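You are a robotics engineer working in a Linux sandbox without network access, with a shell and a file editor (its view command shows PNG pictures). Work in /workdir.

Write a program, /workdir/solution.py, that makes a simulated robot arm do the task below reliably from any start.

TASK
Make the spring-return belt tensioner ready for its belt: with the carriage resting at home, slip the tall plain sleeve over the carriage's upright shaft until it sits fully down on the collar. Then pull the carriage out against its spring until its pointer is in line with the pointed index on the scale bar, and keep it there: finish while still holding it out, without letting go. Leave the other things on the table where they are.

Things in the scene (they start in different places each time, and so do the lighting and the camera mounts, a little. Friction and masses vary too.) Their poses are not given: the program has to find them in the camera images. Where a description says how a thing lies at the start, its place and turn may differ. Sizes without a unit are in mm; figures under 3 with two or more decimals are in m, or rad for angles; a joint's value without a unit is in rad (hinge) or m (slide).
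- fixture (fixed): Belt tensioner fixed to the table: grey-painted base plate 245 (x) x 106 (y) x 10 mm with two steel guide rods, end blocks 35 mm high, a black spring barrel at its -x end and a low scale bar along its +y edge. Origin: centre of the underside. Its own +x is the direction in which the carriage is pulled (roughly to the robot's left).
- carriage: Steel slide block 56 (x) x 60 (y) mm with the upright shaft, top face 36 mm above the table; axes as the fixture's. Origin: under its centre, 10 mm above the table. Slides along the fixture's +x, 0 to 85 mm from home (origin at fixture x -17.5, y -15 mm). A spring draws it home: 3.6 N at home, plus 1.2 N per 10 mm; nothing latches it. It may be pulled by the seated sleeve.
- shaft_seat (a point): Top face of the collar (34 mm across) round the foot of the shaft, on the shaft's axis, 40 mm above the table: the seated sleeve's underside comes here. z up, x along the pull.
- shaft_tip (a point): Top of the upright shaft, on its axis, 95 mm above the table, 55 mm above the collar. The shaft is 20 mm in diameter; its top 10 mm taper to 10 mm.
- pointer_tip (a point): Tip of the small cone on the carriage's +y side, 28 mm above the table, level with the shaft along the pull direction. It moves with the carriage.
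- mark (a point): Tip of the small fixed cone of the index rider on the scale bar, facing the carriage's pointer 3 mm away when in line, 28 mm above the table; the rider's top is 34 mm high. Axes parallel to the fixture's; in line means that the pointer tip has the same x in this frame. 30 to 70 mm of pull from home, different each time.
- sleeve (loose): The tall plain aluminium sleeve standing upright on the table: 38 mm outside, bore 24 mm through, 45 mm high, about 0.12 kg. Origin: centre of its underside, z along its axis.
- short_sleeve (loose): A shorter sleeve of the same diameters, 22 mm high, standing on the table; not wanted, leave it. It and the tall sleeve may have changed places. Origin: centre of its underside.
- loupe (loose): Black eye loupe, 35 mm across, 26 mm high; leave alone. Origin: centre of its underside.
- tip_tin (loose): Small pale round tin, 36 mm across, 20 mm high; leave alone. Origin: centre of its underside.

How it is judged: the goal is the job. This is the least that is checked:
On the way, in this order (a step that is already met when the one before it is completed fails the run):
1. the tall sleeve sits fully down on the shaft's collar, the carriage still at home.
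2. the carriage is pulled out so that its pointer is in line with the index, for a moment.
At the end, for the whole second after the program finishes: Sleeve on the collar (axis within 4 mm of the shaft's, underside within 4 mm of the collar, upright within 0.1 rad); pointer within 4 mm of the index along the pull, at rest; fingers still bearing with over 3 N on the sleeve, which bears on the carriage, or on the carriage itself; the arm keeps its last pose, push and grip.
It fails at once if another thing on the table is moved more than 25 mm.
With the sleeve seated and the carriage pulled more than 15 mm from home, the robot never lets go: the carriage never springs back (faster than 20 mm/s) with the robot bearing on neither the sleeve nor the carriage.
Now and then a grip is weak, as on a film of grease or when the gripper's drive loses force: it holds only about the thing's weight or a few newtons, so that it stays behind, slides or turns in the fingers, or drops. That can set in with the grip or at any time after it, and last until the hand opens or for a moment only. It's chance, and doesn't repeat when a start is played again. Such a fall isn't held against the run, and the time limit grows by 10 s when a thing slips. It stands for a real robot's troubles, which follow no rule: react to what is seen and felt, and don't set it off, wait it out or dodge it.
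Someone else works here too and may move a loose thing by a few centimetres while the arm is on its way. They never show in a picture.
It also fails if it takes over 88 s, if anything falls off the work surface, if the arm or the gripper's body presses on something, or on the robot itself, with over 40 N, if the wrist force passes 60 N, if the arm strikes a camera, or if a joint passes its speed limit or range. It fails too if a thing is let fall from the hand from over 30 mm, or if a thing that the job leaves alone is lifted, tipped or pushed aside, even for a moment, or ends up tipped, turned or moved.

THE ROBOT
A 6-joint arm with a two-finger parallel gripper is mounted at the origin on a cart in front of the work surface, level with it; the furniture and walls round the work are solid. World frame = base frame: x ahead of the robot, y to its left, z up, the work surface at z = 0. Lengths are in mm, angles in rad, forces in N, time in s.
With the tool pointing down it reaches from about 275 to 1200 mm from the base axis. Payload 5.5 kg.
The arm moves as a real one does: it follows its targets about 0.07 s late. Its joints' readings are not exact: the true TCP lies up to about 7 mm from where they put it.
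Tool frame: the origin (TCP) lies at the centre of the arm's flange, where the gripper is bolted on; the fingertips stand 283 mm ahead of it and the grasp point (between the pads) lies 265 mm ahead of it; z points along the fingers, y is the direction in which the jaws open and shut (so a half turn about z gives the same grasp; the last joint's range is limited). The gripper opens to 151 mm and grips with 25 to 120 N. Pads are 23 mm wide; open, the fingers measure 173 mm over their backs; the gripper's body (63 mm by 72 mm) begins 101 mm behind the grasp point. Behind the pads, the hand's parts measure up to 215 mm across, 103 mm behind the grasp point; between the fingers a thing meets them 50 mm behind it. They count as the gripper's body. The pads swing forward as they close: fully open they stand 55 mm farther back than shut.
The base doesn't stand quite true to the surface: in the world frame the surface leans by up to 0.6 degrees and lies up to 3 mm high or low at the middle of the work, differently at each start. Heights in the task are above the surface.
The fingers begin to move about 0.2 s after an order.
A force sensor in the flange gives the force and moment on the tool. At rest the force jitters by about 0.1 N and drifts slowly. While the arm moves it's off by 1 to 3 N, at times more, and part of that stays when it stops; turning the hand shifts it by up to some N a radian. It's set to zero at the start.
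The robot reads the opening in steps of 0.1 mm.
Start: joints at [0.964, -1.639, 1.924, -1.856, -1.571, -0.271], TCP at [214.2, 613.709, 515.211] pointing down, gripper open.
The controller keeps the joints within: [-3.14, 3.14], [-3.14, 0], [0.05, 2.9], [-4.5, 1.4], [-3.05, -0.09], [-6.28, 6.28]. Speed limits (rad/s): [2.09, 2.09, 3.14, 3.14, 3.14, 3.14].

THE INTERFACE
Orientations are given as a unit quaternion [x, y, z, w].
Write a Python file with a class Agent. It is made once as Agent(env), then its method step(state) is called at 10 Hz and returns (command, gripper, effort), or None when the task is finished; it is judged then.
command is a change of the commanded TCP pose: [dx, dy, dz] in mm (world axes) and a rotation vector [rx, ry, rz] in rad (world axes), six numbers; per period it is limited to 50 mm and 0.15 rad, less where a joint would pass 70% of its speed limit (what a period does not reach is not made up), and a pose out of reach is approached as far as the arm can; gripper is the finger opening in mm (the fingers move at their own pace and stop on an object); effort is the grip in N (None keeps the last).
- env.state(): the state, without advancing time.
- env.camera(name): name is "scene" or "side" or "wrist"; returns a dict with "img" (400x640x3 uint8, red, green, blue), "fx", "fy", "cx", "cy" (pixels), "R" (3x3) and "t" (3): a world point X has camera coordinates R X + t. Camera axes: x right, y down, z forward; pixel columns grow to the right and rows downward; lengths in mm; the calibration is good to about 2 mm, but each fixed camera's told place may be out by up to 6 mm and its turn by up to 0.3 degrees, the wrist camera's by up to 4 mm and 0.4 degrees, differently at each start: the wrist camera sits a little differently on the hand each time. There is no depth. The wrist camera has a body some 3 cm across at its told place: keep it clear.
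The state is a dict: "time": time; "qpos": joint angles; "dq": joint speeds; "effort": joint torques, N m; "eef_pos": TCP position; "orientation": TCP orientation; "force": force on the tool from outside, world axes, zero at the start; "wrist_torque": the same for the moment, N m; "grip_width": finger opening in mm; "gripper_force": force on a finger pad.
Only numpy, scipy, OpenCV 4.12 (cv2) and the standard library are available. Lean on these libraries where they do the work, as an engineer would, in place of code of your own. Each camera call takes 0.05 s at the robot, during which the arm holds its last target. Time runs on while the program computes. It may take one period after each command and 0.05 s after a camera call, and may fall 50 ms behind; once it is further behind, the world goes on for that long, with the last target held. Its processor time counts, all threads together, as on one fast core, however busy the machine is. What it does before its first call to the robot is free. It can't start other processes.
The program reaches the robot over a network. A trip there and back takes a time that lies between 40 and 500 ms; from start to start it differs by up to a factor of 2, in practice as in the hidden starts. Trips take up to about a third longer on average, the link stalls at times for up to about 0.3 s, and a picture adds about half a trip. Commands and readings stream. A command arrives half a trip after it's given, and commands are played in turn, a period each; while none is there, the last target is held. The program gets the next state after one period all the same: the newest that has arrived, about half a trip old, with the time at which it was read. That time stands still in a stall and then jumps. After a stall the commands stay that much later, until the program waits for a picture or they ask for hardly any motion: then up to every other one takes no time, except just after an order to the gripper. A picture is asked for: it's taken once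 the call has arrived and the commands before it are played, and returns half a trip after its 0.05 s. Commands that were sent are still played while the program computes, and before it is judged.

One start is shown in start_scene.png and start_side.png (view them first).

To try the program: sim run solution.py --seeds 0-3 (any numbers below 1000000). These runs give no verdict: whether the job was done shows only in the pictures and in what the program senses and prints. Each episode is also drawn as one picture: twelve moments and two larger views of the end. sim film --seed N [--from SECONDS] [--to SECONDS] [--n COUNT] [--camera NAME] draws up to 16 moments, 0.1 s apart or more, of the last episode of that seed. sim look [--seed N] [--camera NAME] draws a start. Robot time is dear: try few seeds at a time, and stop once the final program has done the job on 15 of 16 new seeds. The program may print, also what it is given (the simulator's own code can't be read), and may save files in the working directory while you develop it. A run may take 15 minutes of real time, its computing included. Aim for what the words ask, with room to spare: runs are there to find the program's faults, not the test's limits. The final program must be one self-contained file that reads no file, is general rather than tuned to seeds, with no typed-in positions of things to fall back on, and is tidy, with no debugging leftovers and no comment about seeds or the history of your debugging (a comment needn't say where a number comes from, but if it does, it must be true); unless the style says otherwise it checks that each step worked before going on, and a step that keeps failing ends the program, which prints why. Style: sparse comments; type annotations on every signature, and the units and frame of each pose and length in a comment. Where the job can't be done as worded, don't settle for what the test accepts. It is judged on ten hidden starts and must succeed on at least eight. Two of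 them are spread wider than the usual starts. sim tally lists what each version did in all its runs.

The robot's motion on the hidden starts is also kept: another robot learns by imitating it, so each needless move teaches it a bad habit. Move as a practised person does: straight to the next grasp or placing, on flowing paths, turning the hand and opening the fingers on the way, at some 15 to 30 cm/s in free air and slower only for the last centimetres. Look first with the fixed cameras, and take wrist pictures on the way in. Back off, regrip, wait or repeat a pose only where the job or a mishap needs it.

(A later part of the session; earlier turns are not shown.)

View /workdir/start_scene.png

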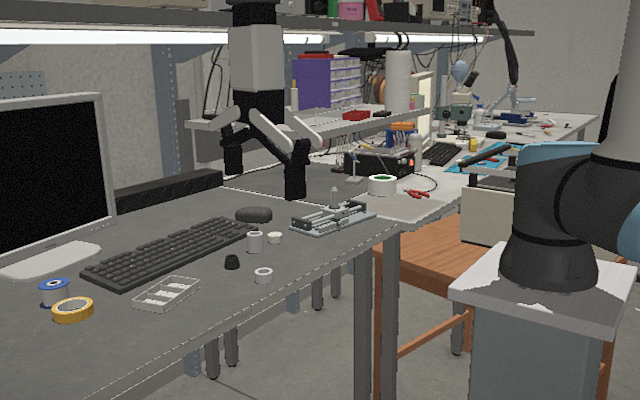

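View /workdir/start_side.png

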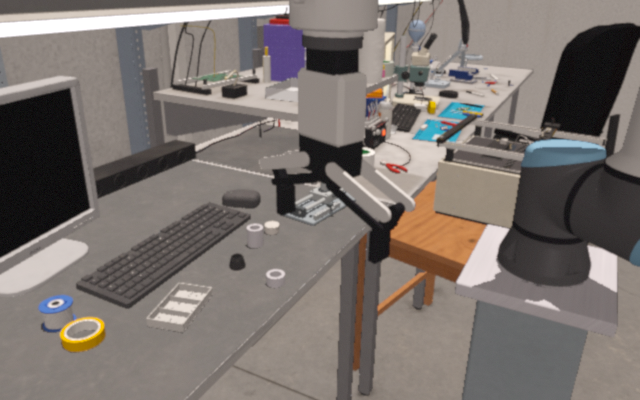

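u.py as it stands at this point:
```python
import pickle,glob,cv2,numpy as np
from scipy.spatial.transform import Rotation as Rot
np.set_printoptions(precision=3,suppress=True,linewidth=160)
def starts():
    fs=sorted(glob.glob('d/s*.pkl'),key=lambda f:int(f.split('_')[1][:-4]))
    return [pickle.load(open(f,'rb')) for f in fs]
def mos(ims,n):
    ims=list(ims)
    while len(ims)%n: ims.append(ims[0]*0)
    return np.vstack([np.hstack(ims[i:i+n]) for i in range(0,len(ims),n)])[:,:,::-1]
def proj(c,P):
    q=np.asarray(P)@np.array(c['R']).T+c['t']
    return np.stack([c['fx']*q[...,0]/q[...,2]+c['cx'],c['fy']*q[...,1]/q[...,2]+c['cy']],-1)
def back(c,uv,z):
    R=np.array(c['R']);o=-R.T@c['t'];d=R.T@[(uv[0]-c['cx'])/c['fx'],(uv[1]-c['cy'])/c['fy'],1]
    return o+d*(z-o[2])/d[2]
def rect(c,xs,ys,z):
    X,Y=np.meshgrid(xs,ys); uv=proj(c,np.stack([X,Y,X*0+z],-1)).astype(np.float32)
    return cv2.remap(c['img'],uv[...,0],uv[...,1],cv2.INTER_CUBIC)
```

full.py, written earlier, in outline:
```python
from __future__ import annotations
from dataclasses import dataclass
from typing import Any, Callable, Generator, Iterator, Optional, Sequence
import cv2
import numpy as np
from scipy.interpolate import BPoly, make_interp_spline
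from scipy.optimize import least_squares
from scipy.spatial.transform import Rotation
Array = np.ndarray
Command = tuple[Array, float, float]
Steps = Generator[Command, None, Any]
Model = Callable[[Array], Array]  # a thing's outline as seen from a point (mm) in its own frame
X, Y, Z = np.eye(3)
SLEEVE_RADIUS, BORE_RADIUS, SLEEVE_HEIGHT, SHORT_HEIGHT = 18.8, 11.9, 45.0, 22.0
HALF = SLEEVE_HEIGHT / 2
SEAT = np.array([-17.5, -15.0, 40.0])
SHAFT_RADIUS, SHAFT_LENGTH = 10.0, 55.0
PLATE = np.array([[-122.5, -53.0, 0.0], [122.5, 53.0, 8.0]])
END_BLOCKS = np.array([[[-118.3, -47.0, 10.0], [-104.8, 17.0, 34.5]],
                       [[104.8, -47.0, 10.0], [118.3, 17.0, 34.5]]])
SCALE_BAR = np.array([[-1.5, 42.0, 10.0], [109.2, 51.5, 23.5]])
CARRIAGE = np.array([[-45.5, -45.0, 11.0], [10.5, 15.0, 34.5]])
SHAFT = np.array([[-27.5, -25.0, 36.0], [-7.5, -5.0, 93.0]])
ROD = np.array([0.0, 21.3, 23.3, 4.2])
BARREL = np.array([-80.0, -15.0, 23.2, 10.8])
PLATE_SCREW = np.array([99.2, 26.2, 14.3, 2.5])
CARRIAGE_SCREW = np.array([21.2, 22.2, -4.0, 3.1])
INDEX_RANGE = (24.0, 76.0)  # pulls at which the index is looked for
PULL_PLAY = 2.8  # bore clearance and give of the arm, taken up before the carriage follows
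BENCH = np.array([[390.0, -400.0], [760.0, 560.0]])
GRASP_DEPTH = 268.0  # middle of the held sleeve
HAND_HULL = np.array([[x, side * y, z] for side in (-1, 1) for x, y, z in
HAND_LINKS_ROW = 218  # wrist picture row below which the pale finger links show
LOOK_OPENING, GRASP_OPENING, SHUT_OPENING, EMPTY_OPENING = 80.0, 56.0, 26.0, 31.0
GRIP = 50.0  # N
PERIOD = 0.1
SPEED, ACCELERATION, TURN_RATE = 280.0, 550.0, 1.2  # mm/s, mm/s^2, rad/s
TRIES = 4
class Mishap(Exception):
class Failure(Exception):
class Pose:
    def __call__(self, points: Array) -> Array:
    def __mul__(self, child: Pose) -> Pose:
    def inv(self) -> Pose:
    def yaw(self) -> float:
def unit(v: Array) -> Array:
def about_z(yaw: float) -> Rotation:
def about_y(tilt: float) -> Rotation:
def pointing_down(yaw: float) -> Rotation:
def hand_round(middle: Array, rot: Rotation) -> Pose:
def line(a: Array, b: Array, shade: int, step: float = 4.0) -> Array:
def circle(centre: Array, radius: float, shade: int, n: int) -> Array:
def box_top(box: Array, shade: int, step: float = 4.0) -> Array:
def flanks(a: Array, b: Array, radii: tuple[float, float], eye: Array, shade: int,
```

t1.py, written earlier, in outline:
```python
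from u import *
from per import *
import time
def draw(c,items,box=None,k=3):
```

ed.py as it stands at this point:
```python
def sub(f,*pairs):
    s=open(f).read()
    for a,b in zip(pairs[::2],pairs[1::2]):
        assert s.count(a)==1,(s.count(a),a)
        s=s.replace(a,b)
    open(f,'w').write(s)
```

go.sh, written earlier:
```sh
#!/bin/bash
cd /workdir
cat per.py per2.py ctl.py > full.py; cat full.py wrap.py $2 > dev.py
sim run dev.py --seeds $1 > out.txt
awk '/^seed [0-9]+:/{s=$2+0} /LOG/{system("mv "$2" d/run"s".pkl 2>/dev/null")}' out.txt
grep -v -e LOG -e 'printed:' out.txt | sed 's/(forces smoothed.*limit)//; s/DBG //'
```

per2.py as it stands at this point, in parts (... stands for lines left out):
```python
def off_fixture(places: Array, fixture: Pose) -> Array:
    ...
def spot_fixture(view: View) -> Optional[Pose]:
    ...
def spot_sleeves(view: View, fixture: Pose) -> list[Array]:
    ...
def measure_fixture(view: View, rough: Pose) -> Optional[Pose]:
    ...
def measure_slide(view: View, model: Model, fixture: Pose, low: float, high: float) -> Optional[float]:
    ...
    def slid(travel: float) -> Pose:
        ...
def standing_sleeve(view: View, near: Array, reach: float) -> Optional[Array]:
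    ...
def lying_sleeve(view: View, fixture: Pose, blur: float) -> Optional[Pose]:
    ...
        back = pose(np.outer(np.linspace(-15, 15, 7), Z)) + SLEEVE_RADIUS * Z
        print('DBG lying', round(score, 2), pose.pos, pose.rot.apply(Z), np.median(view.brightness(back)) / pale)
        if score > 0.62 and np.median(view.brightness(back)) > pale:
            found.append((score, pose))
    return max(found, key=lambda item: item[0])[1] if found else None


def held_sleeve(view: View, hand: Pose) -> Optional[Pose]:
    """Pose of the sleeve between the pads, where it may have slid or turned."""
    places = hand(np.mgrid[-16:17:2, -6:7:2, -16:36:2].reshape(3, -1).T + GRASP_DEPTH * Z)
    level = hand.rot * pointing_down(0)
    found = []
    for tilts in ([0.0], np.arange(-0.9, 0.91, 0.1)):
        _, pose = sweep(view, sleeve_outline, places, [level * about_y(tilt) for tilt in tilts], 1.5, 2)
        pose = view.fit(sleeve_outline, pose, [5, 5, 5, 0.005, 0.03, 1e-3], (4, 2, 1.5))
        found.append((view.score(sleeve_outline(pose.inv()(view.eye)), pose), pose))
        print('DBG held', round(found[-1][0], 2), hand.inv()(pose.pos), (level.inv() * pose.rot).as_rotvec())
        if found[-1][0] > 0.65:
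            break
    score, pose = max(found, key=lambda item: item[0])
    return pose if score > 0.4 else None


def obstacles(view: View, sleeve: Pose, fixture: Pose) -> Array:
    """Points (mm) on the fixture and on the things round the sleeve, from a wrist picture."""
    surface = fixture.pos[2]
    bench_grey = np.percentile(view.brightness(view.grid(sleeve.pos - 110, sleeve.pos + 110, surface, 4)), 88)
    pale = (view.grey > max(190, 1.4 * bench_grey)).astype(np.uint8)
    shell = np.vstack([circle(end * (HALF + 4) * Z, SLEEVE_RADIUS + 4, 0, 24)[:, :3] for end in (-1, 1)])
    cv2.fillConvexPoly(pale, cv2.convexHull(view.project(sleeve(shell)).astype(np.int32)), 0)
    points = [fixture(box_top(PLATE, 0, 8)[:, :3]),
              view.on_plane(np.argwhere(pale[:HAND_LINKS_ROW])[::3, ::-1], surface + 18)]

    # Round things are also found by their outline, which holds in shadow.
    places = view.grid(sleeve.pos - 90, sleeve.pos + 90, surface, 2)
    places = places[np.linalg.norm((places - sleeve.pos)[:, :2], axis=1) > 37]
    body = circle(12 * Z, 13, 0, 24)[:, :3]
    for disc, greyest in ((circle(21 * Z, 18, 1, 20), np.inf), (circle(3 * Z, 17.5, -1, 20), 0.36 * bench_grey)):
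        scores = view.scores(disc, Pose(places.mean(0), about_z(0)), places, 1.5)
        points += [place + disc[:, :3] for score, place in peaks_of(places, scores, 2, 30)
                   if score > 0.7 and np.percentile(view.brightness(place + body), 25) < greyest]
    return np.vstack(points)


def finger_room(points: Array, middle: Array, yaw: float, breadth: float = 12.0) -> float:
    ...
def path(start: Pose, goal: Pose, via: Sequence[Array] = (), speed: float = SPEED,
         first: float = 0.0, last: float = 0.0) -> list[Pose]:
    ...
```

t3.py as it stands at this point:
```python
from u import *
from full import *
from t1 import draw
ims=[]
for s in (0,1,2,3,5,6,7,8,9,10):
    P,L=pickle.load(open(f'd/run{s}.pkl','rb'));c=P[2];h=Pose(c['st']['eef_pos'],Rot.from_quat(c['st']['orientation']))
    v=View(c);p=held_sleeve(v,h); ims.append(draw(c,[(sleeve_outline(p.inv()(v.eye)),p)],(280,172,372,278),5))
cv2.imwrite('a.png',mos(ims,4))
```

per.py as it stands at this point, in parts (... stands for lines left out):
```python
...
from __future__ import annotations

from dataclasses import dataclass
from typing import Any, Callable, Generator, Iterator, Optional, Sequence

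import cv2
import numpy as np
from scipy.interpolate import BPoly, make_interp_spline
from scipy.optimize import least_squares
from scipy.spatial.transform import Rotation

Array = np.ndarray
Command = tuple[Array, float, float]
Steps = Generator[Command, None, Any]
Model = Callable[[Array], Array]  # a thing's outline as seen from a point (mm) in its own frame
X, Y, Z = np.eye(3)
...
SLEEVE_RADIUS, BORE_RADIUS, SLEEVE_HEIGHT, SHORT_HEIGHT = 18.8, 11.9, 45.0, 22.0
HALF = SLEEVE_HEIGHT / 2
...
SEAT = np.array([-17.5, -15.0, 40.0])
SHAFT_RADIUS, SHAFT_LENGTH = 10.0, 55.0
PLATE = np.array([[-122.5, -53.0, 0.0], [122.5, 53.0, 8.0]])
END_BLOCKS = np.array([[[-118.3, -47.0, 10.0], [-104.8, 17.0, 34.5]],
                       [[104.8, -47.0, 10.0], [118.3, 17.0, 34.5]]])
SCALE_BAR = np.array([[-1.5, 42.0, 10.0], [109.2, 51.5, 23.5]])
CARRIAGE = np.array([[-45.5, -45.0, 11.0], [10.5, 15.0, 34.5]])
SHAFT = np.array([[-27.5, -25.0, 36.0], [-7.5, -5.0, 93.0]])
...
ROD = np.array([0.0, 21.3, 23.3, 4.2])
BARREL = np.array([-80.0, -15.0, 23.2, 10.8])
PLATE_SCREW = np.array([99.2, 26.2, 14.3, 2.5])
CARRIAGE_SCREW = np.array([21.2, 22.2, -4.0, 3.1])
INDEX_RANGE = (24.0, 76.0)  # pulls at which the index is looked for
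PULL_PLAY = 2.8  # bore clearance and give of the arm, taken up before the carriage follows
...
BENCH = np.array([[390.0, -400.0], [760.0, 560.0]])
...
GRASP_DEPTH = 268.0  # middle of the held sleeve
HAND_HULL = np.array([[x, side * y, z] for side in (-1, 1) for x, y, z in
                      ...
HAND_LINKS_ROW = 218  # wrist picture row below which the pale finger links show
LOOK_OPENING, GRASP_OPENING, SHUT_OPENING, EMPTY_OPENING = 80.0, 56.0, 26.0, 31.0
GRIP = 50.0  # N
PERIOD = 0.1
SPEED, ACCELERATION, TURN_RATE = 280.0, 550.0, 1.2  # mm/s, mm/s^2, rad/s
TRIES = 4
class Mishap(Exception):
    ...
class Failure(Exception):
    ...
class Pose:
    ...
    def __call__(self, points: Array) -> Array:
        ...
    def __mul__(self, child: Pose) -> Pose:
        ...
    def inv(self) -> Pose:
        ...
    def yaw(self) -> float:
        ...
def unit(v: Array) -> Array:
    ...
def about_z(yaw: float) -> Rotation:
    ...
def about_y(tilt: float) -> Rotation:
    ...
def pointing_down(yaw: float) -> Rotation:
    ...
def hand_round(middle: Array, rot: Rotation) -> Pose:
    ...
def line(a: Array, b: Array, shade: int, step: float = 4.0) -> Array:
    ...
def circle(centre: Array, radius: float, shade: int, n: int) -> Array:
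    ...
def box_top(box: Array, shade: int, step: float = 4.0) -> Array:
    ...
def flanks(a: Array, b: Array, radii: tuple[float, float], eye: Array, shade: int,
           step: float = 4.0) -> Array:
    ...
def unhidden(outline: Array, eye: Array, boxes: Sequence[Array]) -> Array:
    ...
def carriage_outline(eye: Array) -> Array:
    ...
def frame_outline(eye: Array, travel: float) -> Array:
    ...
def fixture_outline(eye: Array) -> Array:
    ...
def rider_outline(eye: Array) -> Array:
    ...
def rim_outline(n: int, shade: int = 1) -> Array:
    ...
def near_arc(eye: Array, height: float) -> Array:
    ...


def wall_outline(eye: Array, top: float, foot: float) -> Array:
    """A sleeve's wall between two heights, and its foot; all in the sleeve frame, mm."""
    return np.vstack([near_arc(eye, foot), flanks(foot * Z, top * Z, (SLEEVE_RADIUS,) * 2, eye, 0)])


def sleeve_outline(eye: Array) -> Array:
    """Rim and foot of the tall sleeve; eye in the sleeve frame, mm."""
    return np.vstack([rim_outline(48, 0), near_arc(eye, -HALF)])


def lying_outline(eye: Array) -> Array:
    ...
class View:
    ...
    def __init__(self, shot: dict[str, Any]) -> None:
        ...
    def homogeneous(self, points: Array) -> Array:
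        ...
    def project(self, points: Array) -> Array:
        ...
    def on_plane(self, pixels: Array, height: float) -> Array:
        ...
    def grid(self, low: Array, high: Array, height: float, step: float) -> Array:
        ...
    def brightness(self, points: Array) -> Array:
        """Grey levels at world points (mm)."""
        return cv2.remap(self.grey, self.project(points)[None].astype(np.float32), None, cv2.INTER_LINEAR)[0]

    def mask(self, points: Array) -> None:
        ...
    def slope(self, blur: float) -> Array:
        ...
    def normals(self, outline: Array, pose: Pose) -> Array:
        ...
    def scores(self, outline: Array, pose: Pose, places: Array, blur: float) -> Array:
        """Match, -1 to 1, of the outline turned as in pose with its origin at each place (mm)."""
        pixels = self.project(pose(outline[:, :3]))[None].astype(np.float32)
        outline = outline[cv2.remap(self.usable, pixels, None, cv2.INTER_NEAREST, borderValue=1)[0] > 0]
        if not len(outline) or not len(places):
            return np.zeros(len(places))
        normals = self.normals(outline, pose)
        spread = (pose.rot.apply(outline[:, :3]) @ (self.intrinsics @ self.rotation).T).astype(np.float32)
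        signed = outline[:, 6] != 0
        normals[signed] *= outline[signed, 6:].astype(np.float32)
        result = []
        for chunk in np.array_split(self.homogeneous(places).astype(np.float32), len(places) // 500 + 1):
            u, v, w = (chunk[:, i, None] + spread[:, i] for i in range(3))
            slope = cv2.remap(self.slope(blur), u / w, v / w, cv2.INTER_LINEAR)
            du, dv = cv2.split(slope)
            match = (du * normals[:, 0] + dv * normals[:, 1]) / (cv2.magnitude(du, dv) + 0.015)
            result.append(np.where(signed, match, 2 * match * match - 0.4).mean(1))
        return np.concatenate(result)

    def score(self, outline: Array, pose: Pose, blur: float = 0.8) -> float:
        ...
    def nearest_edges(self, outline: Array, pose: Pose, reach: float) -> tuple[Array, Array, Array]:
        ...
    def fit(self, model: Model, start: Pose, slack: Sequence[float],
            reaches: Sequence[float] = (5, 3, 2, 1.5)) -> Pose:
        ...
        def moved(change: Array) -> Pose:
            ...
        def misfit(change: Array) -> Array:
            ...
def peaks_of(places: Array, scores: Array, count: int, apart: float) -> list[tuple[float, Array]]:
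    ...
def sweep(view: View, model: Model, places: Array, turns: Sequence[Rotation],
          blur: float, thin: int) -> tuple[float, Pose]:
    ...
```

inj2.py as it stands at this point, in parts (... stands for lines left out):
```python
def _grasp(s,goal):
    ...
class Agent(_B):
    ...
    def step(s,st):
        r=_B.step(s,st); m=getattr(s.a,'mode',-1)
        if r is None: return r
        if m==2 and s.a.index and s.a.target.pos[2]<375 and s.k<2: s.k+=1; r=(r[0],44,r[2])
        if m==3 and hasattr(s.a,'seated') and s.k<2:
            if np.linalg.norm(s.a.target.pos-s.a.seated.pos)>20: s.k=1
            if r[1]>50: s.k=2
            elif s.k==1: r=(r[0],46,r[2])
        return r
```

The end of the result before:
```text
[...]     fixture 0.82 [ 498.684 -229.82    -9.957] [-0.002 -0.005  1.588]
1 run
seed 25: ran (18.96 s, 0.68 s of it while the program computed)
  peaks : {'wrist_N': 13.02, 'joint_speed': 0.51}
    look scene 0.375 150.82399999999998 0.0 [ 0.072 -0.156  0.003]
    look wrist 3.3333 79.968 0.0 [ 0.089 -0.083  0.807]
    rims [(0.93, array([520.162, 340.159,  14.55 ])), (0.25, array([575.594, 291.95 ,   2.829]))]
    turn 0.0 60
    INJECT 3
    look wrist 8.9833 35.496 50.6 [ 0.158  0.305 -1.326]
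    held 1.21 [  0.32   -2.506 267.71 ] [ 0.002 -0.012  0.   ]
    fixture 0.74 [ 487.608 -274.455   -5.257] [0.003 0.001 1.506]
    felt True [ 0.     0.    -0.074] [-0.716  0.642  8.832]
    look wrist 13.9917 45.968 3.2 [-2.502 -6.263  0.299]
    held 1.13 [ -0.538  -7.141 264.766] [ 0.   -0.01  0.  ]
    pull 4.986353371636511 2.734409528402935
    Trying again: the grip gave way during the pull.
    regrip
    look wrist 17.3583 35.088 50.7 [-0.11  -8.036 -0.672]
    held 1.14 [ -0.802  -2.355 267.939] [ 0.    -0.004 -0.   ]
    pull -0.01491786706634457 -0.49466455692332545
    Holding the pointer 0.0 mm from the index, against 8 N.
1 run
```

```bash
cd /workdir; python3 - <<'E'
s=open('per2.py').read()
a=s.index('def held_sleeve');b=s.index('def obstacles')
s=s[:a]+'''def held_sleeve(view: View, hand: Pose) -> Optional[Pose]:
    """Pose of the sleeve between the pads, where it may have slid or turned."""
    def match(pose: Pose) -> float:
        foot = near_arc(pose.inv()(view.eye), -HALF)
        return 0.65 * view.score(rim_outline(48, 0), pose) + 0.35 * view.score(foot, pose)

    places = hand(np.mgrid[-16:17:2, -6:7:2, -16:36:3].reshape(3, -1).T + GRASP_DEPTH * Z)
    level = hand.rot * pointing_down(0)
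    starts = [sweep(view, sleeve_outline, places, [level * about_y(tilt) for tilt in tilts], 1.5, 3)[1]
              for tilts in ([0.0], np.arange(0.12, 0.8, 0.12), -np.arange(0.12, 0.8, 0.12))]
    straight, *turned = [view.fit(sleeve_outline, start, [5, 5, 5, 0.005, 0.05, 1e-3], (4, 2, 1.5))
                         for start in starts]
    print('DBG held', [(round(match(p), 2), hand.inv()(p.pos).round(1), (level.inv() * p.rot).as_rotvec()[1].round(2)) for p in (straight, *turned)])
    pose = max(turned, key=match)
    if match(pose) < match(straight) + 0.08:
        pose = straight
    return pose if match(pose) > 0.4 else None


'''+s[b:]
open('per2.py','w').write(s)
E
cat per.py per2.py ctl.py > full.py
cat > t3.py <<'E'
from u import *
from full import *
from t1 import draw
import time
ims=[]
for s in range(26):
    P,L=pickle.load(open(f'd/run{s}.pkl','rb'))
    Q=[c for c in P if 33<c['st']['grip_width']<39]
    for c in Q[:1]+Q[1:][-1:]:
        h=Pose(c['st']['eef_pos'],Rot.from_quat(c['st']['orientation']));print(s,end=' ');t=time.time()
        v=View(c);p=held_sleeve(v,h)
        if s in(23,3,18): ims.append(draw(c,[(sleeve_outline(p.inv()(v.eye)),p)],(280,160,372,278),4))
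print(time.time()-t)
cv2.imwrite('a.png',mos(ims,5))
E
OMP_NUM_THREADS=1 python3 t3.py | sed 's/np.float64//g; s/array//g; s/DBG held//'
```

View /workdir/a.png

```text
0 
Traceback (most recent call last):
  File "/workdir/t3.py", line 11, in <module>
    v=View(c);p=held_sleeve(v,h)
                ~~~~~~~~~~~^^^^^
  File "/workdir/full.py", line 474, in held_sleeve
    print('DBG held', [(round(match(p), 2), hand.inv()(p.pos).round(1), (level.inv() * p.rot).as_rotvec()[1].round(2)) for p in (straight, *turned)])
                              ~~~~~^^^
  File "/workdir/full.py", line 466, in match
    return 0.65 * view.score(rim_outline(48, 0), pose) + 0.35 * view.score(foot, pose)
                                                                ~~~~~~~~~~^^^^^^^^^^^^
  File "/workdir/full.py", line 302, in score
    return float(self.scores(outline, pose, pose.pos[None], blur)[0])
                 ~~~~~~~~~~~^^^^^^^^^^^^^^^^^^^^^^^^^^^^^^^^^^^^^
  File "/workdir/full.py", line 285, in scores
    outline = outline[cv2.remap(self.usable, pixels, None, cv2.INTER_NEAREST, borderValue=1)[0] > 0]
                      ~~~~~~~~~^^^^^^^^^^^^^^^^^^^^^^^^^^^^^^^^^^^^^^^^^^^^^^^^^^^^^^^^^^^^^
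cv2.error: OpenCV(4.12.0) /io/opencv/modules/imgproc/src/imgwarp.cpp:1703: error: (-215:Assertion failed) !_map1.empty() in function 'remap'
```

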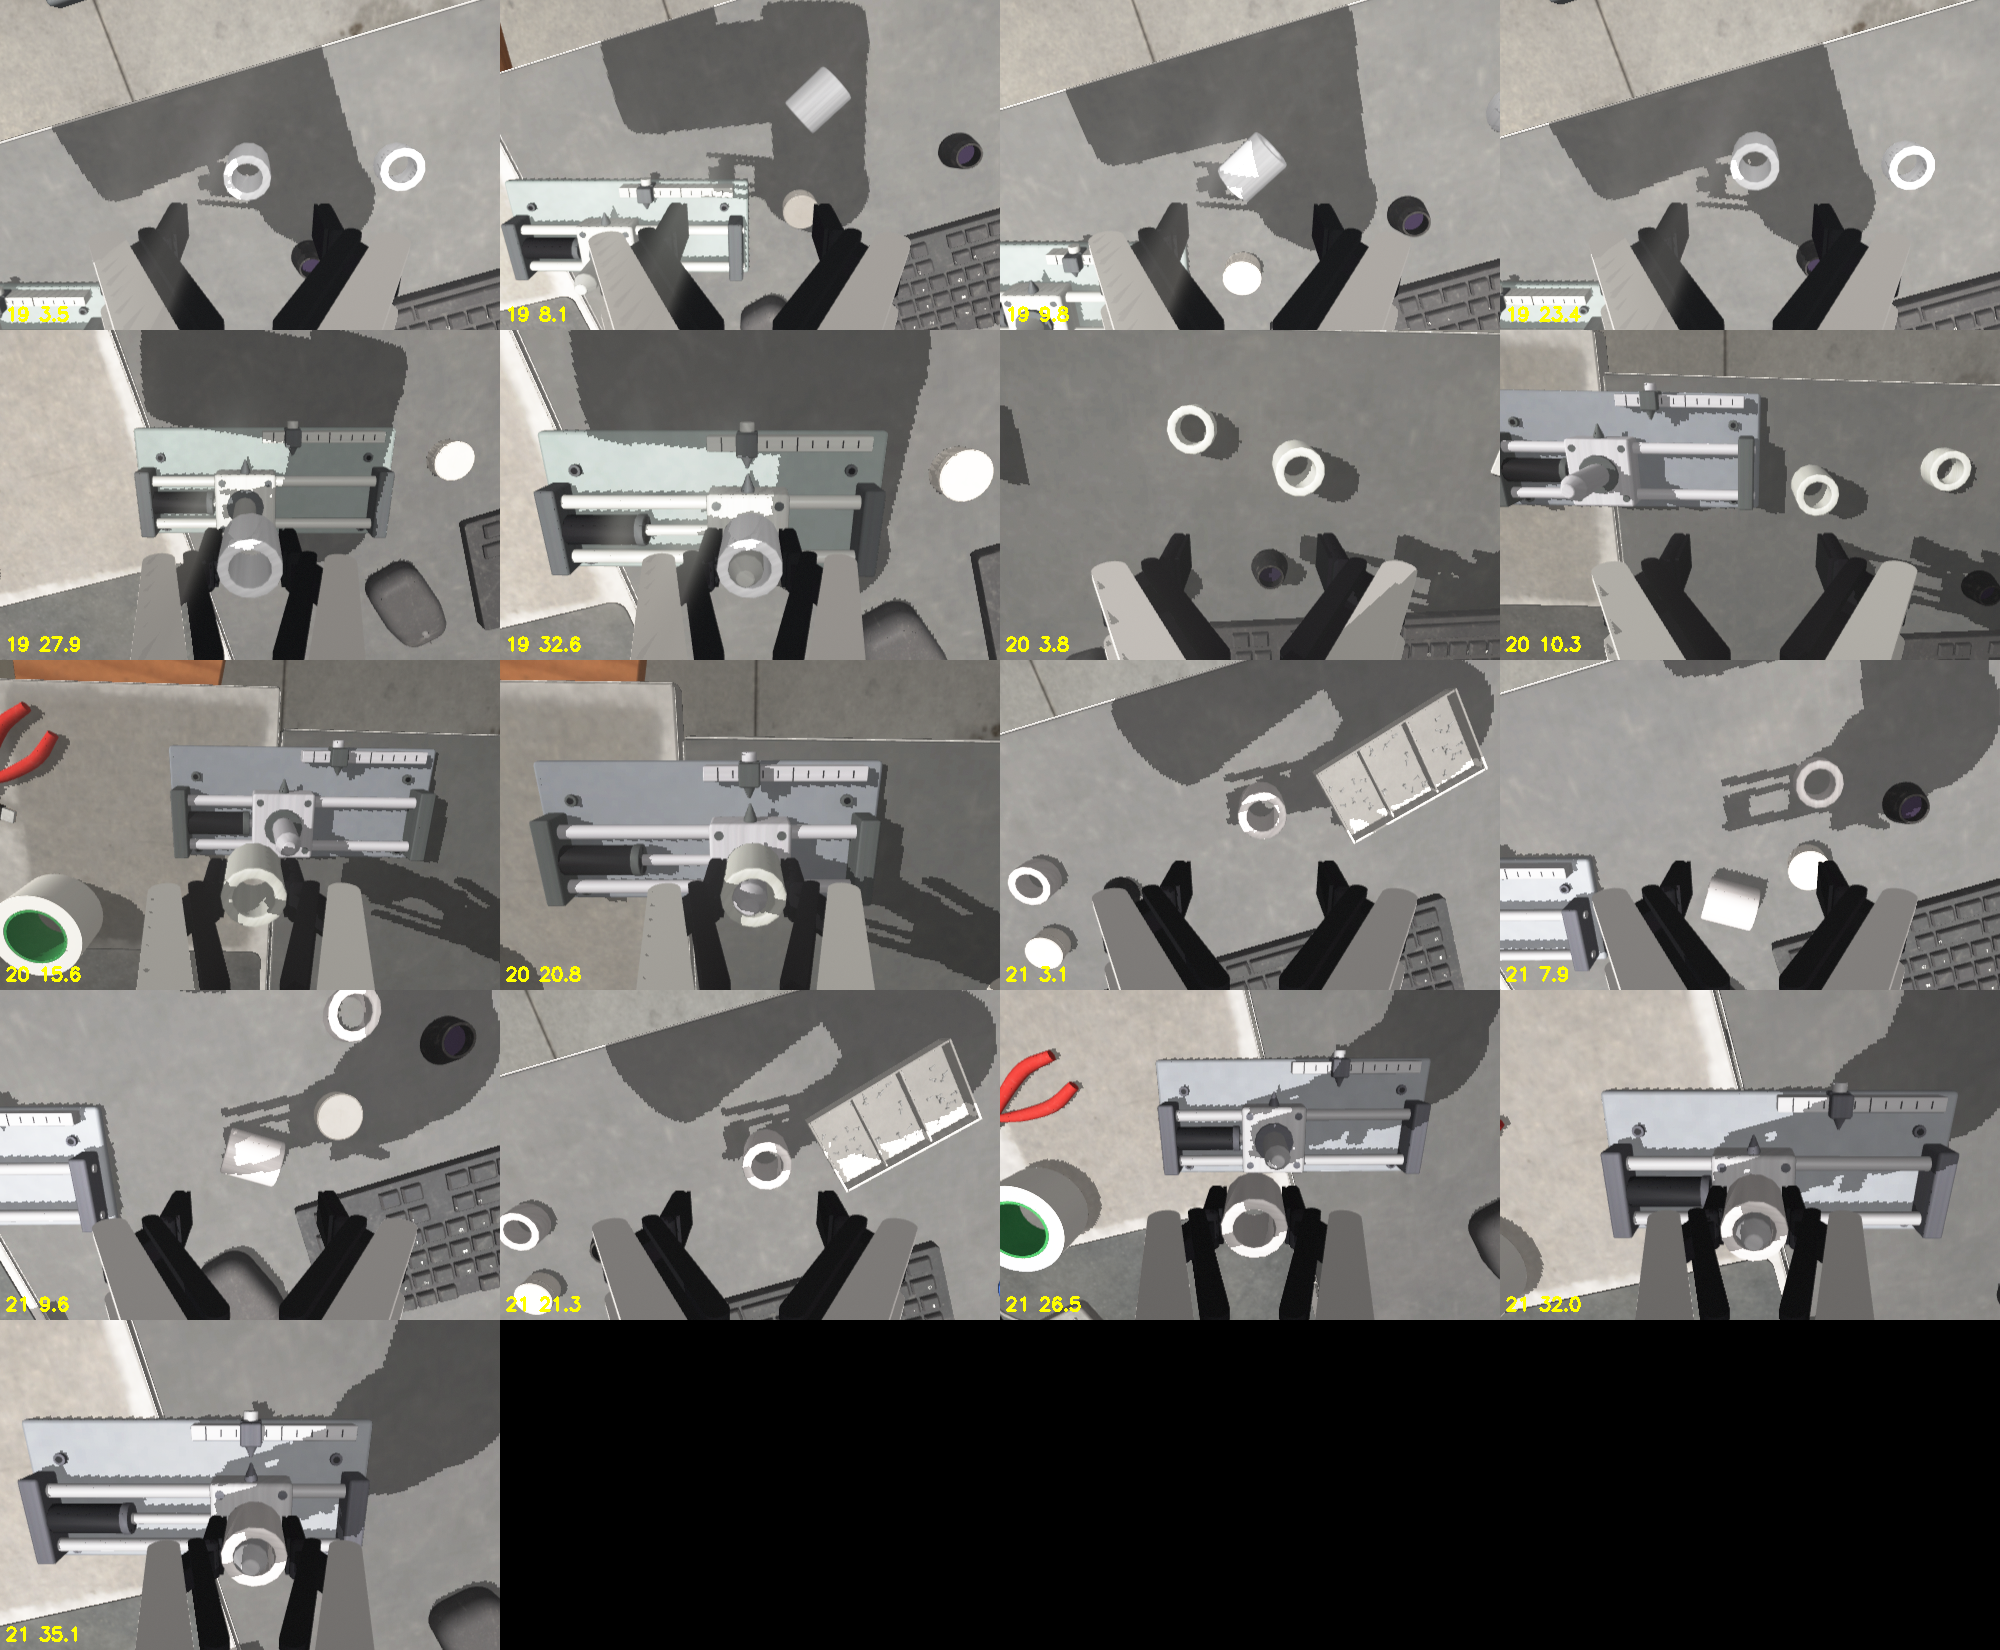

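```bash
cd /workdir; python3 - <<'E'
from ed import sub
sub('per.py','''        pixels = self.project(pose(outline[:, :3]))[None].astype(np.float32)
        outline = outline[cv2.remap(self.usable, pixels, None, cv2.INTER_NEAREST, borderValue=1)[0] > 0]
''','''        pixels = self.project(pose(outline[:, :3]))
        outline = outline[map_coordinates(self.usable, pixels.T[::-1], order=0, cval=1) > 0]
''','cv2.remap(self.grey, self.project(points)[None].astype(np.float32), None, cv2.INTER_LINEAR)[0]','map_coordinates(self.grey, self.project(points).T[::-1], order=1)','from scipy.optimize','from scipy.ndimage import map_coordinates\nfrom scipy.optimize')
E
cat per.py per2.py ctl.py > full.py; OMP_NUM_THREADS=1 python3 t3.py | sed 's/np.float64//g; s/array//g; s/DBG held//'
```

View /workdir/a.png

```text
0  [(0.87, ([  0.3,   1.3, 266.5]), (0.0)), (0.35, ([-15.4,   1.8, 274.5]), (0.48)), (0.66, ([  8.6,   1.4, 256.1]), (-0.13))]
0  [(0.86, ([  1.4,   1.2, 265.1]), (-0.01)), (0.54, ([-15. ,   0.1, 281.3]), (0.33)), (0.62, ([  5.2,   1.2, 260.7]), (-0.08))]
1  [(0.73, ([  1.5,  -2.4, 264.4]), (0.0)), (0.33, ([ -9.5,  -2.4, 270.4]), (0.34)), (0.51, ([  8.3,  -2.5, 255.5]), (-0.11))]
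1  [(0.77, ([  2.4,  -2.5, 263.3]), (-0.01)), (0.38, ([-10. ,  -2.4, 270.9]), (0.34)), (0.63, ([  8.6,  -2.5, 255.2]), (-0.12))]
2  [(1.06, ([  3.2,   1.2, 263.4]), (0.01)), (0.78, ([ -8.9,   1.8, 271.2]), (0.36)), (0.83, ([  9.5,   0.9, 255.6]), (-0.1))]
2  [(1.18, ([  4.2,   0.7, 262.2]), (-0.01)), (0.72, ([ -9.2,   1.6, 272.2]), (0.35)), (0.72, ([  8.9,   0.8, 256.1]), (-0.09))]
3  [(0.6, ([ -0.2,   0.3, 265.9]), (0.01)), (0.13, ([-11.6,   0.1, 272.9]), (0.34)), (0.3, ([  8.7,   0.4, 254.4]), (-0.13))]
3  [(0.71, ([ -0.5,   0.2, 266.2]), (0.02)), (0.7, ([-14. ,   0.2, 264. ]), (0.6)), (0.39, ([  5.4,   0.3, 258.9]), (-0.08))]
4  [(0.91, ([ -0.1,   2. , 269.1]), (-0.0)), (0.53, ([-11.2,   2.1, 275.1]), (0.34)), (0.7, ([  8. ,   2. , 258.1]), (-0.12))]
4  [(1.02, ([ -0. ,  -0.1, 267.8]), (-0.01)), (0.65, ([-13.1,   0.2, 276.8]), (0.35)), (0.67, ([  4.8,   0.1, 261.8]), (-0.09))]
5  [(0.91, ([  2.1,   3.4, 263.5]), (0.0)), (0.63, ([-12.5,   4.1, 276.4]), (0.35)), (0.68, ([ 10.3,   3.3, 253.9]), (-0.14))]
5  [(1.13, ([  1.7,   0.9, 264.1]), (-0.01)), (0.72, ([-11.5,   0.7, 272.1]), (0.37)), (0.68, ([ 14.9,   0.4, 250. ]), (-0.26))]
6  [(1.19, ([ -0. ,   3.3, 264.4]), (0.0)), (0.58, ([-11.8,   3.5, 266.3]), (0.48)), (0.73, ([  6. ,   3. , 257.2]), (-0.11))]
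6  [(1.14, ([ -0.1,   1.3, 264.7]), (0.0)), (0.61, ([-17.1,   2.3, 275.3]), (0.48)), (0.89, ([ -4.1,   1.1, 272.4]), (-0.09))]
7  [(0.74, ([  0.6,   1.2, 266. ]), (0.01)), (0.28, ([ 13.2,  -1.3, 302.4]), (0.35)), (0.58, ([  7.1,   1. , 258.5]), (-0.11))]
7  [(0.66, ([  1.7,  -0.9, 264.3]), (-0.0)), (0.34, ([-14.6,  -1.5, 273.6]), (0.48)), (0.41, ([  5.7,  -0.9, 260.8]), (-0.1))]
8  [(0.84, ([  0.3,   0.8, 264.4]), (-0.0)), (0.75, ([-13.8,   0.1, 274.3]), (0.38)), (0.72, ([  6.4,   0.7, 257.1]), (-0.12))]
8  [(1.03, ([  1.6,  -1.1, 264.1]), (-0.02)), (0.49, ([-11.3,  -1.6, 272.4]), (0.35)), (0.64, ([  6.8,  -1.4, 257.5]), (-0.1))]
9  [(0.93, ([ -0.1,   3.9, 265.6]), (-0.01)), (0.62, ([-12.9,   4. , 273.8]), (0.36)), (0.72, ([  7. ,   3.8, 256.2]), (-0.12))]
9  [(1.08, ([  0.5,   1.8, 264.5]), (-0.01)), (0.62, ([-13.3,   2.2, 274.6]), (0.35)), (0.85, ([ -2.2,   1.8, 270. ]), (-0.08))]
10  [(0.86, ([  2. ,  -0.4, 263.1]), (-0.0)), (0.47, ([-10.5,  -0.2, 270.6]), (0.35)), (0.52, ([ 12.6,  -0.3, 260.7]), (-0.34))]
10  [(0.85, ([  2.4,  -2.3, 263.4]), (-0.03)), (0.6, ([-11.9,  -2.2, 272.7]), (0.36)), (0.61, ([  6.5,  -2.3, 258.1]), (-0.09))]
11  [(0.93, ([ -0.4,   3.9, 268.1]), (0.01)), (0.71, ([-13.7,   3.8, 278.5]), (0.35)), (0.78, ([  4.7,   3.9, 262. ]), (-0.09))]
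11  [(1.08, ([  0.5,   1.6, 266.5]), (-0.01)), (0.74, ([-14.4,   1.9, 278.5]), (0.36)), (0.88, ([  4.3,   1.9, 262.2]), (-0.09))]
12  [(1.04, ([ -0.3,   1.6, 268.1]), (0.0)), (0.73, ([-13. ,   2.1, 276.4]), (0.36)), (0.84, ([  4.5,   1.8, 262.3]), (-0.09))]
12  [(1.16, ([ -0.4,  -0.4, 267.9]), (0.01)), (0.64, ([-14.5,  -0.1, 273.3]), (0.48)), (0.72, ([ 12.5,  -0.1, 252.7]), (-0.22))]
13  [(0.7, ([  0.9,   4.2, 266.8]), (-0.01)), (0.3, ([-11.9,   3.8, 274.9]), (0.38)), (0.5, ([  8.5,   4. , 257.5]), (-0.13))]
13  [(0.78, ([  0.4,   2.3, 267.2]), (-0.01)), (0.36, ([-13.7,   1.9, 277.7]), (0.35)), (0.48, ([  5.1,   2.1, 261.4]), (-0.09))]
14  [(0.94, ([ -1.2,   1. , 268.4]), (0.01)), (0.52, ([-16.8,   1.7, 276.5]), (0.48)), (0.78, ([  3.5,   1.1, 263.3]), (-0.09))]
14  [(1.04, ([ -1.1,   1. , 268.8]), (-0.0)), (0.75, ([-17.3,   2.2, 283.3]), (0.38)), (0.62, ([  3.1,   0.9, 264.1]), (-0.08))]
15  [(0.99, ([ -0.8,  -1.6, 267.8]), (0.0)), (0.59, ([-15.8,  -2.2, 274.8]), (0.48)), (0.85, ([  7.1,  -1.6, 257.1]), (-0.12))]
15  [(1.16, ([ -0.3,  -3.7, 267.1]), (0.0)), (0.63, ([-15.4,  -4.1, 274.1]), (0.48)), (0.75, ([  7.1,  -3.6, 257.2]), (-0.12))]
16  [(0.78, ([  0.7,   1.6, 267.2]), (0.0)), (0.36, ([-11. ,   1.8, 274.1]), (0.35)), (0.57, ([  9.4,   1.7, 255.9]), (-0.14))]
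16  [(0.9, ([  1.1,  -0.4, 266.3]), (-0.0)), (0.4, ([-11.4,  -0.1, 274.5]), (0.35)), (0.56, ([  6.7,  -0.4, 259.3]), (-0.1))]
17  [(1.04, ([ -0.4,   1.7, 269. ]), (0.01)), (0.55, ([-11.8,   1.8, 275.6]), (0.35)), (0.72, ([  7.2,   1.8, 259. ]), (-0.11))]
17  [(0.93, ([  0.4,  -0.4, 267.1]), (0.0)), (0.56, ([-13.7,   0.1, 278.5]), (0.35)), (0.63, ([  4.8,  -0.3, 261.8]), (-0.09))]
18  [(0.61, ([ -1.1,   2.7, 270.6]), (0.01)), (0.31, ([-12.3,   2.8, 276.8]), (0.34)), (0.56, ([  4.5,   2.7, 263.7]), (-0.09))]
18  [(0.64, ([  0.1,   0.6, 268.3]), (-0.0)), (0.43, ([-14. ,   0.7, 279.8]), (0.34)), (0.46, ([  5.3,   0.7, 262.1]), (-0.1))]
19  [(0.94, ([ -0.7,  -1.9, 267.9]), (0.01)), (0.53, ([-13.9,  -2.3, 278.2]), (0.35)), (0.62, ([  5.3,  -1.9, 260.8]), (-0.1))]
19  [(1.02, ([  0.1,  -2.1, 267.1]), (-0.01)), (0.54, ([-16.2,  -2.1, 275.7]), (0.48)), (0.61, ([  5.3,  -2. , 260.8]), (-0.1))]
20  [(0.96, ([ -0.7,   0.2, 269. ]), (0.01)), (0.45, ([-11.6,   0.2, 275.3]), (0.33)), (0.74, ([  5. ,   0.1, 262.2]), (-0.09))]
20  [(0.86, ([  0. ,   0.2, 268.2]), (0.01)), (0.51, ([-11.8,   0. , 275.7]), (0.34)), (0.56, ([  4.8,   0.3, 262.9]), (-0.09))]
21  [(1.25, ([ -0.1,   0.6, 267.4]), (-0.0)), (0.68, ([-13.6,   0.2, 278.5]), (0.34)), (0.82, ([  6.8,   0.5, 259. ]), (-0.12))]
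21  [(1.14, ([  0.4,   0.4, 268.3]), (0.0)), (0.67, ([-13.1,   0.3, 278.8]), (0.34)), (0.77, ([ 14.3,   0.2, 250.6]), (-0.23))]
22  [(0.95, ([  0.8,   0.9, 283.7]), (-0.01)), (0.52, ([-12.3,   0.6, 287.6]), (0.49)), (0.69, ([  6.1,   0.7, 277. ]), (-0.1))]
22  [(0.99, ([  0.6,   0.6, 268.2]), (-0.01)), (0.48, ([-16.2,   0.1, 277.9]), (0.48)), (0.62, ([ 14.7,   0.5, 250.4]), (-0.24))]
23  [(0.71, ([  8.9,   1.1, 264.3]), (0.02)), (0.78, ([ -5.4,   1.1, 272.3]), (0.48)), (0.75, ([ 11.9,   1.2, 262.1]), (-0.06))]
24  [(1.04, ([ -1.8,  -3. , 267.7]), (0.01)), (0.54, ([-14.6,  -3.8, 276.9]), (0.35)), (0.7, ([  5.6,  -2.8, 258.3]), (-0.11))]
25  [(1.13, ([  0.4,  -2.5, 267.5]), (-0.01)), (0.72, ([-15. ,  -2.3, 274.8]), (0.48)), (1.04, ([  4.8,  -2.2, 262. ]), (-0.09))]
25  [(1.05, ([  1.3,  -2.5, 264.5]), (-0.02)), (0.64, ([-11.9,  -2.3, 273.9]), (0.34)), (0.69, ([  6.3,  -2.3, 258.6]), (-0.11))]
0.05832505226135254
```

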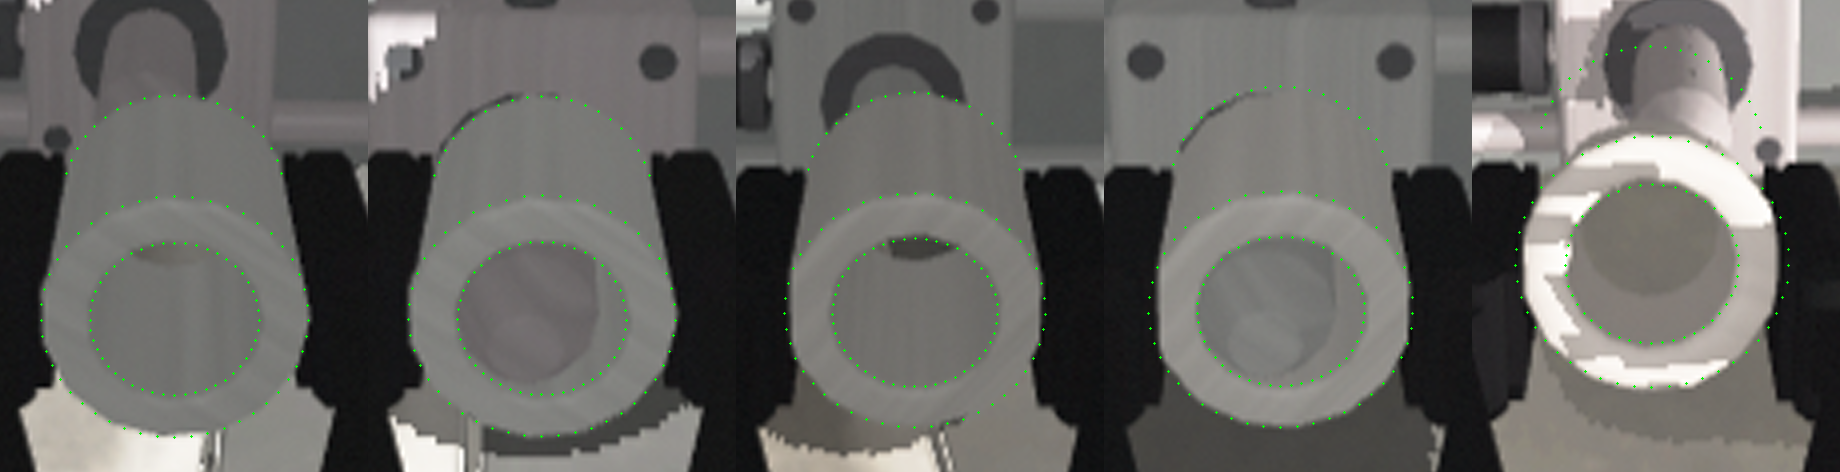

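```bash
cd /workdir; python3 - <<'E'
from ed import sub
sub('per.py','''def sleeve_outline''','''def foot_outline(eye: Array) -> Array:
    """The tall sleeve's lower edges, beside it and through its bore; eye in the sleeve frame, mm."""
    bore = circle(-HALF * Z, BORE_RADIUS, 0, 32)
    at_top = bore[:, :2] + (eye[:2] - bore[:, :2]) * SLEEVE_HEIGHT / (eye[2] + HALF)
    return np.vstack([near_arc(eye, -HALF), bore[np.linalg.norm(at_top, axis=1) < BORE_RADIUS]])


def sleeve_outline''','rim_outline(48, 0), near_arc(eye, -HALF)','rim_outline(48, 0), foot_outline(eye)')
s=open('per2.py').read()
a=s.index('def held_sleeve');b=s.index('def obstacles')
s=s[:a]+'''def held_sleeve(view: View, hand: Pose) -> Optional[Pose]:
    """Pose of the sleeve between the pads, where it may have slid or turned."""
    def foot_match(pose: Pose, blur: float) -> float:
        return view.score(foot_outline(pose.inv()(view.eye)), pose, blur)

    def match(pose: Pose) -> float:
        return 0.65 * view.score(rim_outline(48, 0), pose) + 0.35 * foot_match(pose, 0.8)

    def refined(start: Pose) -> Pose:
        return view.fit(sleeve_outline, start, [5, 5, 5, 0.005, 0.04, 1e-3], (4, 2, 1.5))

    def tilted(tilt: float) -> Pose:
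        rot = level * about_y(tilt)
        return Pose(straight(HALF * Z) - rot.apply(HALF * Z), rot)

    places = hand(np.mgrid[-20:21:1.5, -6:7:1.5, -16:36:2].reshape(3, -1).T + GRASP_DEPTH * Z)
    level = hand.rot * pointing_down(0)
    straight = refined(sweep(view, sleeve_outline, places, [level], 1.5, 2)[1])
    tilts = np.arange(-0.8, 0.8, 0.03)
    likely = peaks_of(tilts[:, None], np.array([foot_match(tilted(tilt), 1.5) for tilt in tilts]), 3, 0.1)
    pose = max((refined(tilted(tilt[0])) for _, tilt in likely), key=match)
    print('DBG held', [(round(match(p), 2), hand.inv()(p.pos).round(1), (level.inv() * p.rot).as_rotvec()[1].round(2)) for p in (straight, pose)])
    if match(pose) < match(straight) + 0.1:
        pose = straight
    return pose if match(pose) > 0.35 else None


'''+s[b:]
open('per2.py','w').write(s)
E
cat per.py per2.py ctl.py > full.py; OMP_NUM_THREADS=1 python3 t3.py | sed 's/np.float64//g; s/array//g; s/DBG held//'
sed -i 's/        r=_B.step(s,st); m=/        if getattr(s.a,"mode",0)==2 and s.a.index and s.a.target.pos[2]<378 and s.k<14:\n            s.k+=1; return np.zeros(6),(44 if 4<s.k<8 else 26),50\n&/; /if m==2/d' inj2.py
for m in 1 2; do sed "s/MODE/$m/" inj2.py > inj3.py; ./go.sh $((22+m)) inj3.py | grep -v -e drawn -e places -e spot -e outline; done
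```

```text
0  [(0.83, ([  0.5,   1.2, 266.1]), (0.01)), (0.83, ([  0.5,   1.2, 266.2]), (0.0))]
0  [(0.81, ([  0.9,   1.2, 265.7]), (-0.0)), (0.87, ([  2.3,   1.1, 264.5]), (-0.04))]
1  [(0.7, ([  1.5,  -2.5, 264.4]), (-0.0)), (0.71, ([  1.3,  -2.4, 264.7]), (0.0))]
1  [(0.76, ([  2.3,  -2.7, 263.4]), (-0.01)), (0.74, ([  2.6,  -2.5, 263.3]), (-0.03))]
2  [(1.1, ([  3.2,   1.2, 263.3]), (0.01)), (1.11, ([  3.5,   1.1, 262.6]), (0.01))]
2  [(1.15, ([  4.2,   0.8, 262.3]), (-0.01)), (1.15, ([  4. ,   0.8, 262.6]), (-0.01))]
3  [(0.57, ([  0. ,   0.3, 265.1]), (0.02)), (0.57, ([ -0. ,   0.3, 265.3]), (0.02))]
3  [(0.6, ([  1.5,   0.1, 263.7]), (-0.0)), (0.64, ([ -0.1,   0.2, 265.2]), (0.03))]
4  [(0.89, ([  0.1,   2. , 268.7]), (-0.0)), (0.89, ([  0.1,   2. , 268.5]), (-0.0))]
4  [(1.0, ([  0.1,  -0.1, 267.4]), (-0.0)), (0.97, ([ -0.4,   0. , 268.1]), (0.0))]
5  [(0.97, ([  1.5,   3.2, 264.8]), (0.0)), (0.97, ([  1.5,   3.2, 264.7]), (0.0))]
5  [(1.09, ([  2.1,   1.1, 263.1]), (-0.01)), (1.09, ([  1.8,   1. , 264. ]), (-0.02))]
6  [(1.19, ([ -0.1,   3.3, 264.5]), (0.0)), (1.19, ([ -0. ,   3.3, 264.3]), (0.01))]
6  [(1.08, ([  0.1,   1.3, 264.1]), (0.01)), (1.07, ([  0. ,   1.3, 264.5]), (0.01))]
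7  [(0.75, ([  0.8,   1.2, 265.5]), (0.01)), (0.75, ([  0.9,   1.1, 265.3]), (0.01))]
7  [(0.64, ([  1.4,  -1. , 264.8]), (-0.0)), (0.64, ([  1.7,  -0.9, 264.5]), (-0.01))]
8  [(0.85, ([ -0.4,   0.8, 265.6]), (0.0)), (0.85, ([ -0.3,   0.8, 265.4]), (0.0))]
8  [(1.0, ([  1.6,  -1.1, 263.8]), (-0.01)), (0.99, ([  1.5,  -1.1, 264.3]), (-0.02))]
9  [(0.95, ([  0.1,   3.8, 265.1]), (-0.01)), (0.95, ([  0.1,   3.8, 265. ]), (-0.01))]
9  [(1.07, ([  0.9,   1.7, 263.4]), (-0.01)), (1.05, ([  0.4,   1.8, 264.8]), (-0.01))]
10  [(0.86, ([  2. ,  -0.4, 263.1]), (-0.0)), (0.87, ([  2. ,  -0.4, 263. ]), (0.0))]
10  [(0.81, ([  2.1,  -2.5, 263.7]), (-0.02)), (0.86, ([  3.1,  -2.4, 262.7]), (-0.04))]
11  [(0.97, ([ -0.5,   4. , 268.1]), (0.01)), (0.97, ([ -0.4,   3.9, 268. ]), (0.01))]
11  [(1.04, ([  0.3,   1.6, 266.8]), (-0.01)), (1.04, ([  0.4,   1.7, 266.8]), (-0.02))]
12  [(1.02, ([ -0.4,   1.6, 268.3]), (0.0)), (1.01, ([ -0.5,   1.6, 268.4]), (0.01))]
12  [(1.1, ([ -0.6,  -0.4, 268.1]), (0.01)), (1.1, ([ -0.6,  -0.4, 268.2]), (0.01))]
13  [(0.64, ([  0.3,   4.4, 268.4]), (-0.01)), (0.64, ([  0.4,   4.4, 268.2]), (-0.01))]
13  [(0.73, ([  0.4,   2.4, 267.2]), (-0.01)), (0.72, ([  0.5,   2.3, 267.4]), (-0.02))]
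14  [(0.96, ([ -1. ,   1. , 267.9]), (0.01)), (0.96, ([ -1.1,   1. , 268. ]), (0.01))]
14  [(1.02, ([ -1.4,   1.2, 269.3]), (0.0)), (1.02, ([ -1.6,   1.2, 269.6]), (0.0))]
15  [(1.02, ([ -0.8,  -1.6, 267.6]), (0.01)), (1.02, ([ -0.7,  -1.6, 267.4]), (0.01))]
15  [(1.11, ([  0.1,  -3.7, 266.1]), (0.01)), (1.11, ([ -0.3,  -3.6, 266.8]), (0.01))]
16  [(0.82, ([  1.1,   1.5, 265.9]), (0.01)), (0.82, ([  0.9,   1.5, 266.2]), (0.01))]
16  [(0.85, ([  1.1,  -0.4, 266.3]), (0.0)), (0.86, ([  1. ,  -0.4, 266.6]), (-0.0))]
17  [(1.06, ([ -0.4,   1.7, 268.9]), (0.01)), (1.06, ([ -0.4,   1.7, 268.8]), (0.01))]
17  [(0.92, ([  0.2,  -0.4, 267.5]), (-0.0)), (0.92, ([  0.3,  -0.4, 267.4]), (-0.0))]
18  [(0.66, ([ -0.2,   2.9, 268.3]), (0.02)), (0.67, ([ -0.3,   2.9, 268.5]), (0.02))]
18  [(0.64, ([ -0. ,   0.6, 268.6]), (-0.01)), (0.63, ([ -0.3,   0.7, 269.5]), (-0.02))]
19  [(0.9, ([ -0.5,  -1.8, 267.6]), (0.01)), (0.91, ([ -0.5,  -1.9, 267.7]), (0.0))]
19  [(0.97, ([ -0. ,  -2.1, 267.3]), (-0.01)), (0.97, ([  0.1,  -2.2, 267.1]), (-0.01))]
20  [(0.96, ([ -0.6,   0.2, 268.6]), (0.02)), (0.96, ([ -0.5,   0.2, 268.3]), (0.02))]
20  [(0.84, ([ -0.1,   0.3, 268.4]), (0.01)), (0.85, ([ -0.2,   0.2, 268.6]), (0.01))]
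21  [(1.22, ([ -0.1,   0.6, 267.4]), (-0.0)), (1.23, ([ -0. ,   0.6, 267.3]), (0.0))]
21  [(1.08, ([  0.1,   0.4, 268.7]), (-0.0)), (1.07, ([  0.3,   0.5, 268.4]), (0.0))]
22  [(0.93, ([  0.6,   1. , 283.9]), (-0.0)), (0.93, ([  0.6,   1. , 284. ]), (-0.0))]
22  [(0.96, ([  0.9,   0.5, 267.5]), (-0.01)), (0.96, ([  0.9,   0.6, 267.4]), (-0.01))]
23  [(0.69, ([  9.3,   1. , 263.8]), (0.01)), (0.96, ([ -0.4,   1. , 270.3]), (0.3))]
24  [(1.07, ([ -1.7,  -3. , 267.5]), (0.01)), (1.08, ([ -1.6,  -3. , 267.1]), (0.01))]
25  [(1.16, ([  0.4,  -2.5, 267.5]), (-0.01)), (1.16, ([  0.3,  -2.5, 267.7]), (-0.01))]
25  [(1.07, ([  0.8,  -2.8, 265.4]), (-0.02)), (1.05, ([  0.4,  -2.7, 266.5]), (-0.02))]
0.06981158256530762
seed 23: ran (16.0 s, 0.76 s of it while the program computed)
  peaks : {'wrist_N': 24.94, 'joint_speed': 0.41}; upsets: ['sleeve was moved 27 mm at 2.1 s']
    look scene 0.2667 150.82399999999998 0.0 [ 0.299  0.002 -0.011]
    look wrist 3.4083 79.968 0.0 [-5.722  3.629  0.697]
    rims [(0.88, array([606.545, 287.605,  20.643])), (0.27, array([579.242, 195.272, -12.5  ]))]
    turn 0.0 19
    INJECT 1
    look wrist 7.8417 36.312 50.8 [ 0.224  0.301 -1.51 ]
    held [(0.7, array([  9.3,   1. , 263.6]), np.float64(0.02)), (0.96, array([ -0.3,   1. , 270.3]), np.float64(0.3))]
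    fixture 0.82 [533.954  26.12   -0.921] [ 0.    -0.002  1.35 ]
    felt True [ 0.    -0.004  2.646] [-4.267  0.671 19.041]
    regrip
    look wrist 14.475 36.720000000000006 50.8 [-5.169 -9.325  3.671]
    held [(0.88, array([  1. ,   0.6, 265.4]), np.float64(-0.0)), (0.88, array([  0.6,   0.7, 266.3]), np.float64(-0.01))]
    pull -0.7753551206690759 1.6401062917356057
    Holding the pointer 0.8 mm from the index, against 10 N.
1 run
seed 24: ran (17.88 s, 1.14 s of it while the program computed)
  peaks : {'wrist_N': 30.26, 'joint_speed': 0.44}; upsets: ['sleeve was moved 35 mm at 2.1 s']
    look scene 0.2333 150.82399999999998 0.0 [-0.203  0.544  0.08 ]
    look wrist 3.35 79.968 0.0 [ 1.3   -1.935  0.163]
    rims [(0.92, array([545.745, 244.447,  -5.56 ])), (0.91, array([585.819, 307.639,  16.257]))]
    turn 0.0 16
    INJECT 2
    look wrist 8.55 35.088 50.6 [ 0.197  0.747 -1.16 ]
    held [(1.08, array([ -1.7,  -3. , 267.6]), np.float64(0.01)), (1.08, array([ -1.6,  -2.9, 267.3]), np.float64(0.01))]
    fixture 0.82 [ 498.686 -229.775  -10.144] [-0.002 -0.006  1.588]
    felt False [-0.023 -0.012 52.721] [-0.063 -0.367  0.916]
    look wrist 11.45 25.976 0.0 [ 0.046 -0.162  1.455]
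    Trying again: the sleeve slipped out of the fingers.
    look wrist 12.4333 79.968 0.0 [-0.475 -0.697  0.853]
    rims [(0.81, array([ 515.076, -247.983,   48.831])), (0.21, array([ 473.555, -287.289,   21.952]))]
    fixture 0.78 [ 498.692 -229.787   -9.861] [-0.001 -0.005  1.589]
    look wrist 15.55 36.176 50.9 [  0.454 -10.031   3.223]
    held [(0.98, array([  1.7,  -3.1, 265.1]), np.float64(0.01)), (0.98, array([  1.7,  -3.1, 265. ]), np.float64(0.01))]
    pull 3.958724309260276 -0.23278923017678466
    look wrist 16.35 36.176 51.0 [  1.019 -11.371   3.036]
    held [(0.98, array([  1.6,  -3.1, 265.3]), np.float64(0.01)), (0.97, array([  1.8,  -3.2, 264.8]), np.float64(0.01))]
    pull 0.2484916918040767 -0.4457415738049164
    Holding the pointer 0.2 mm from the index, against 11 N.
1 run
```

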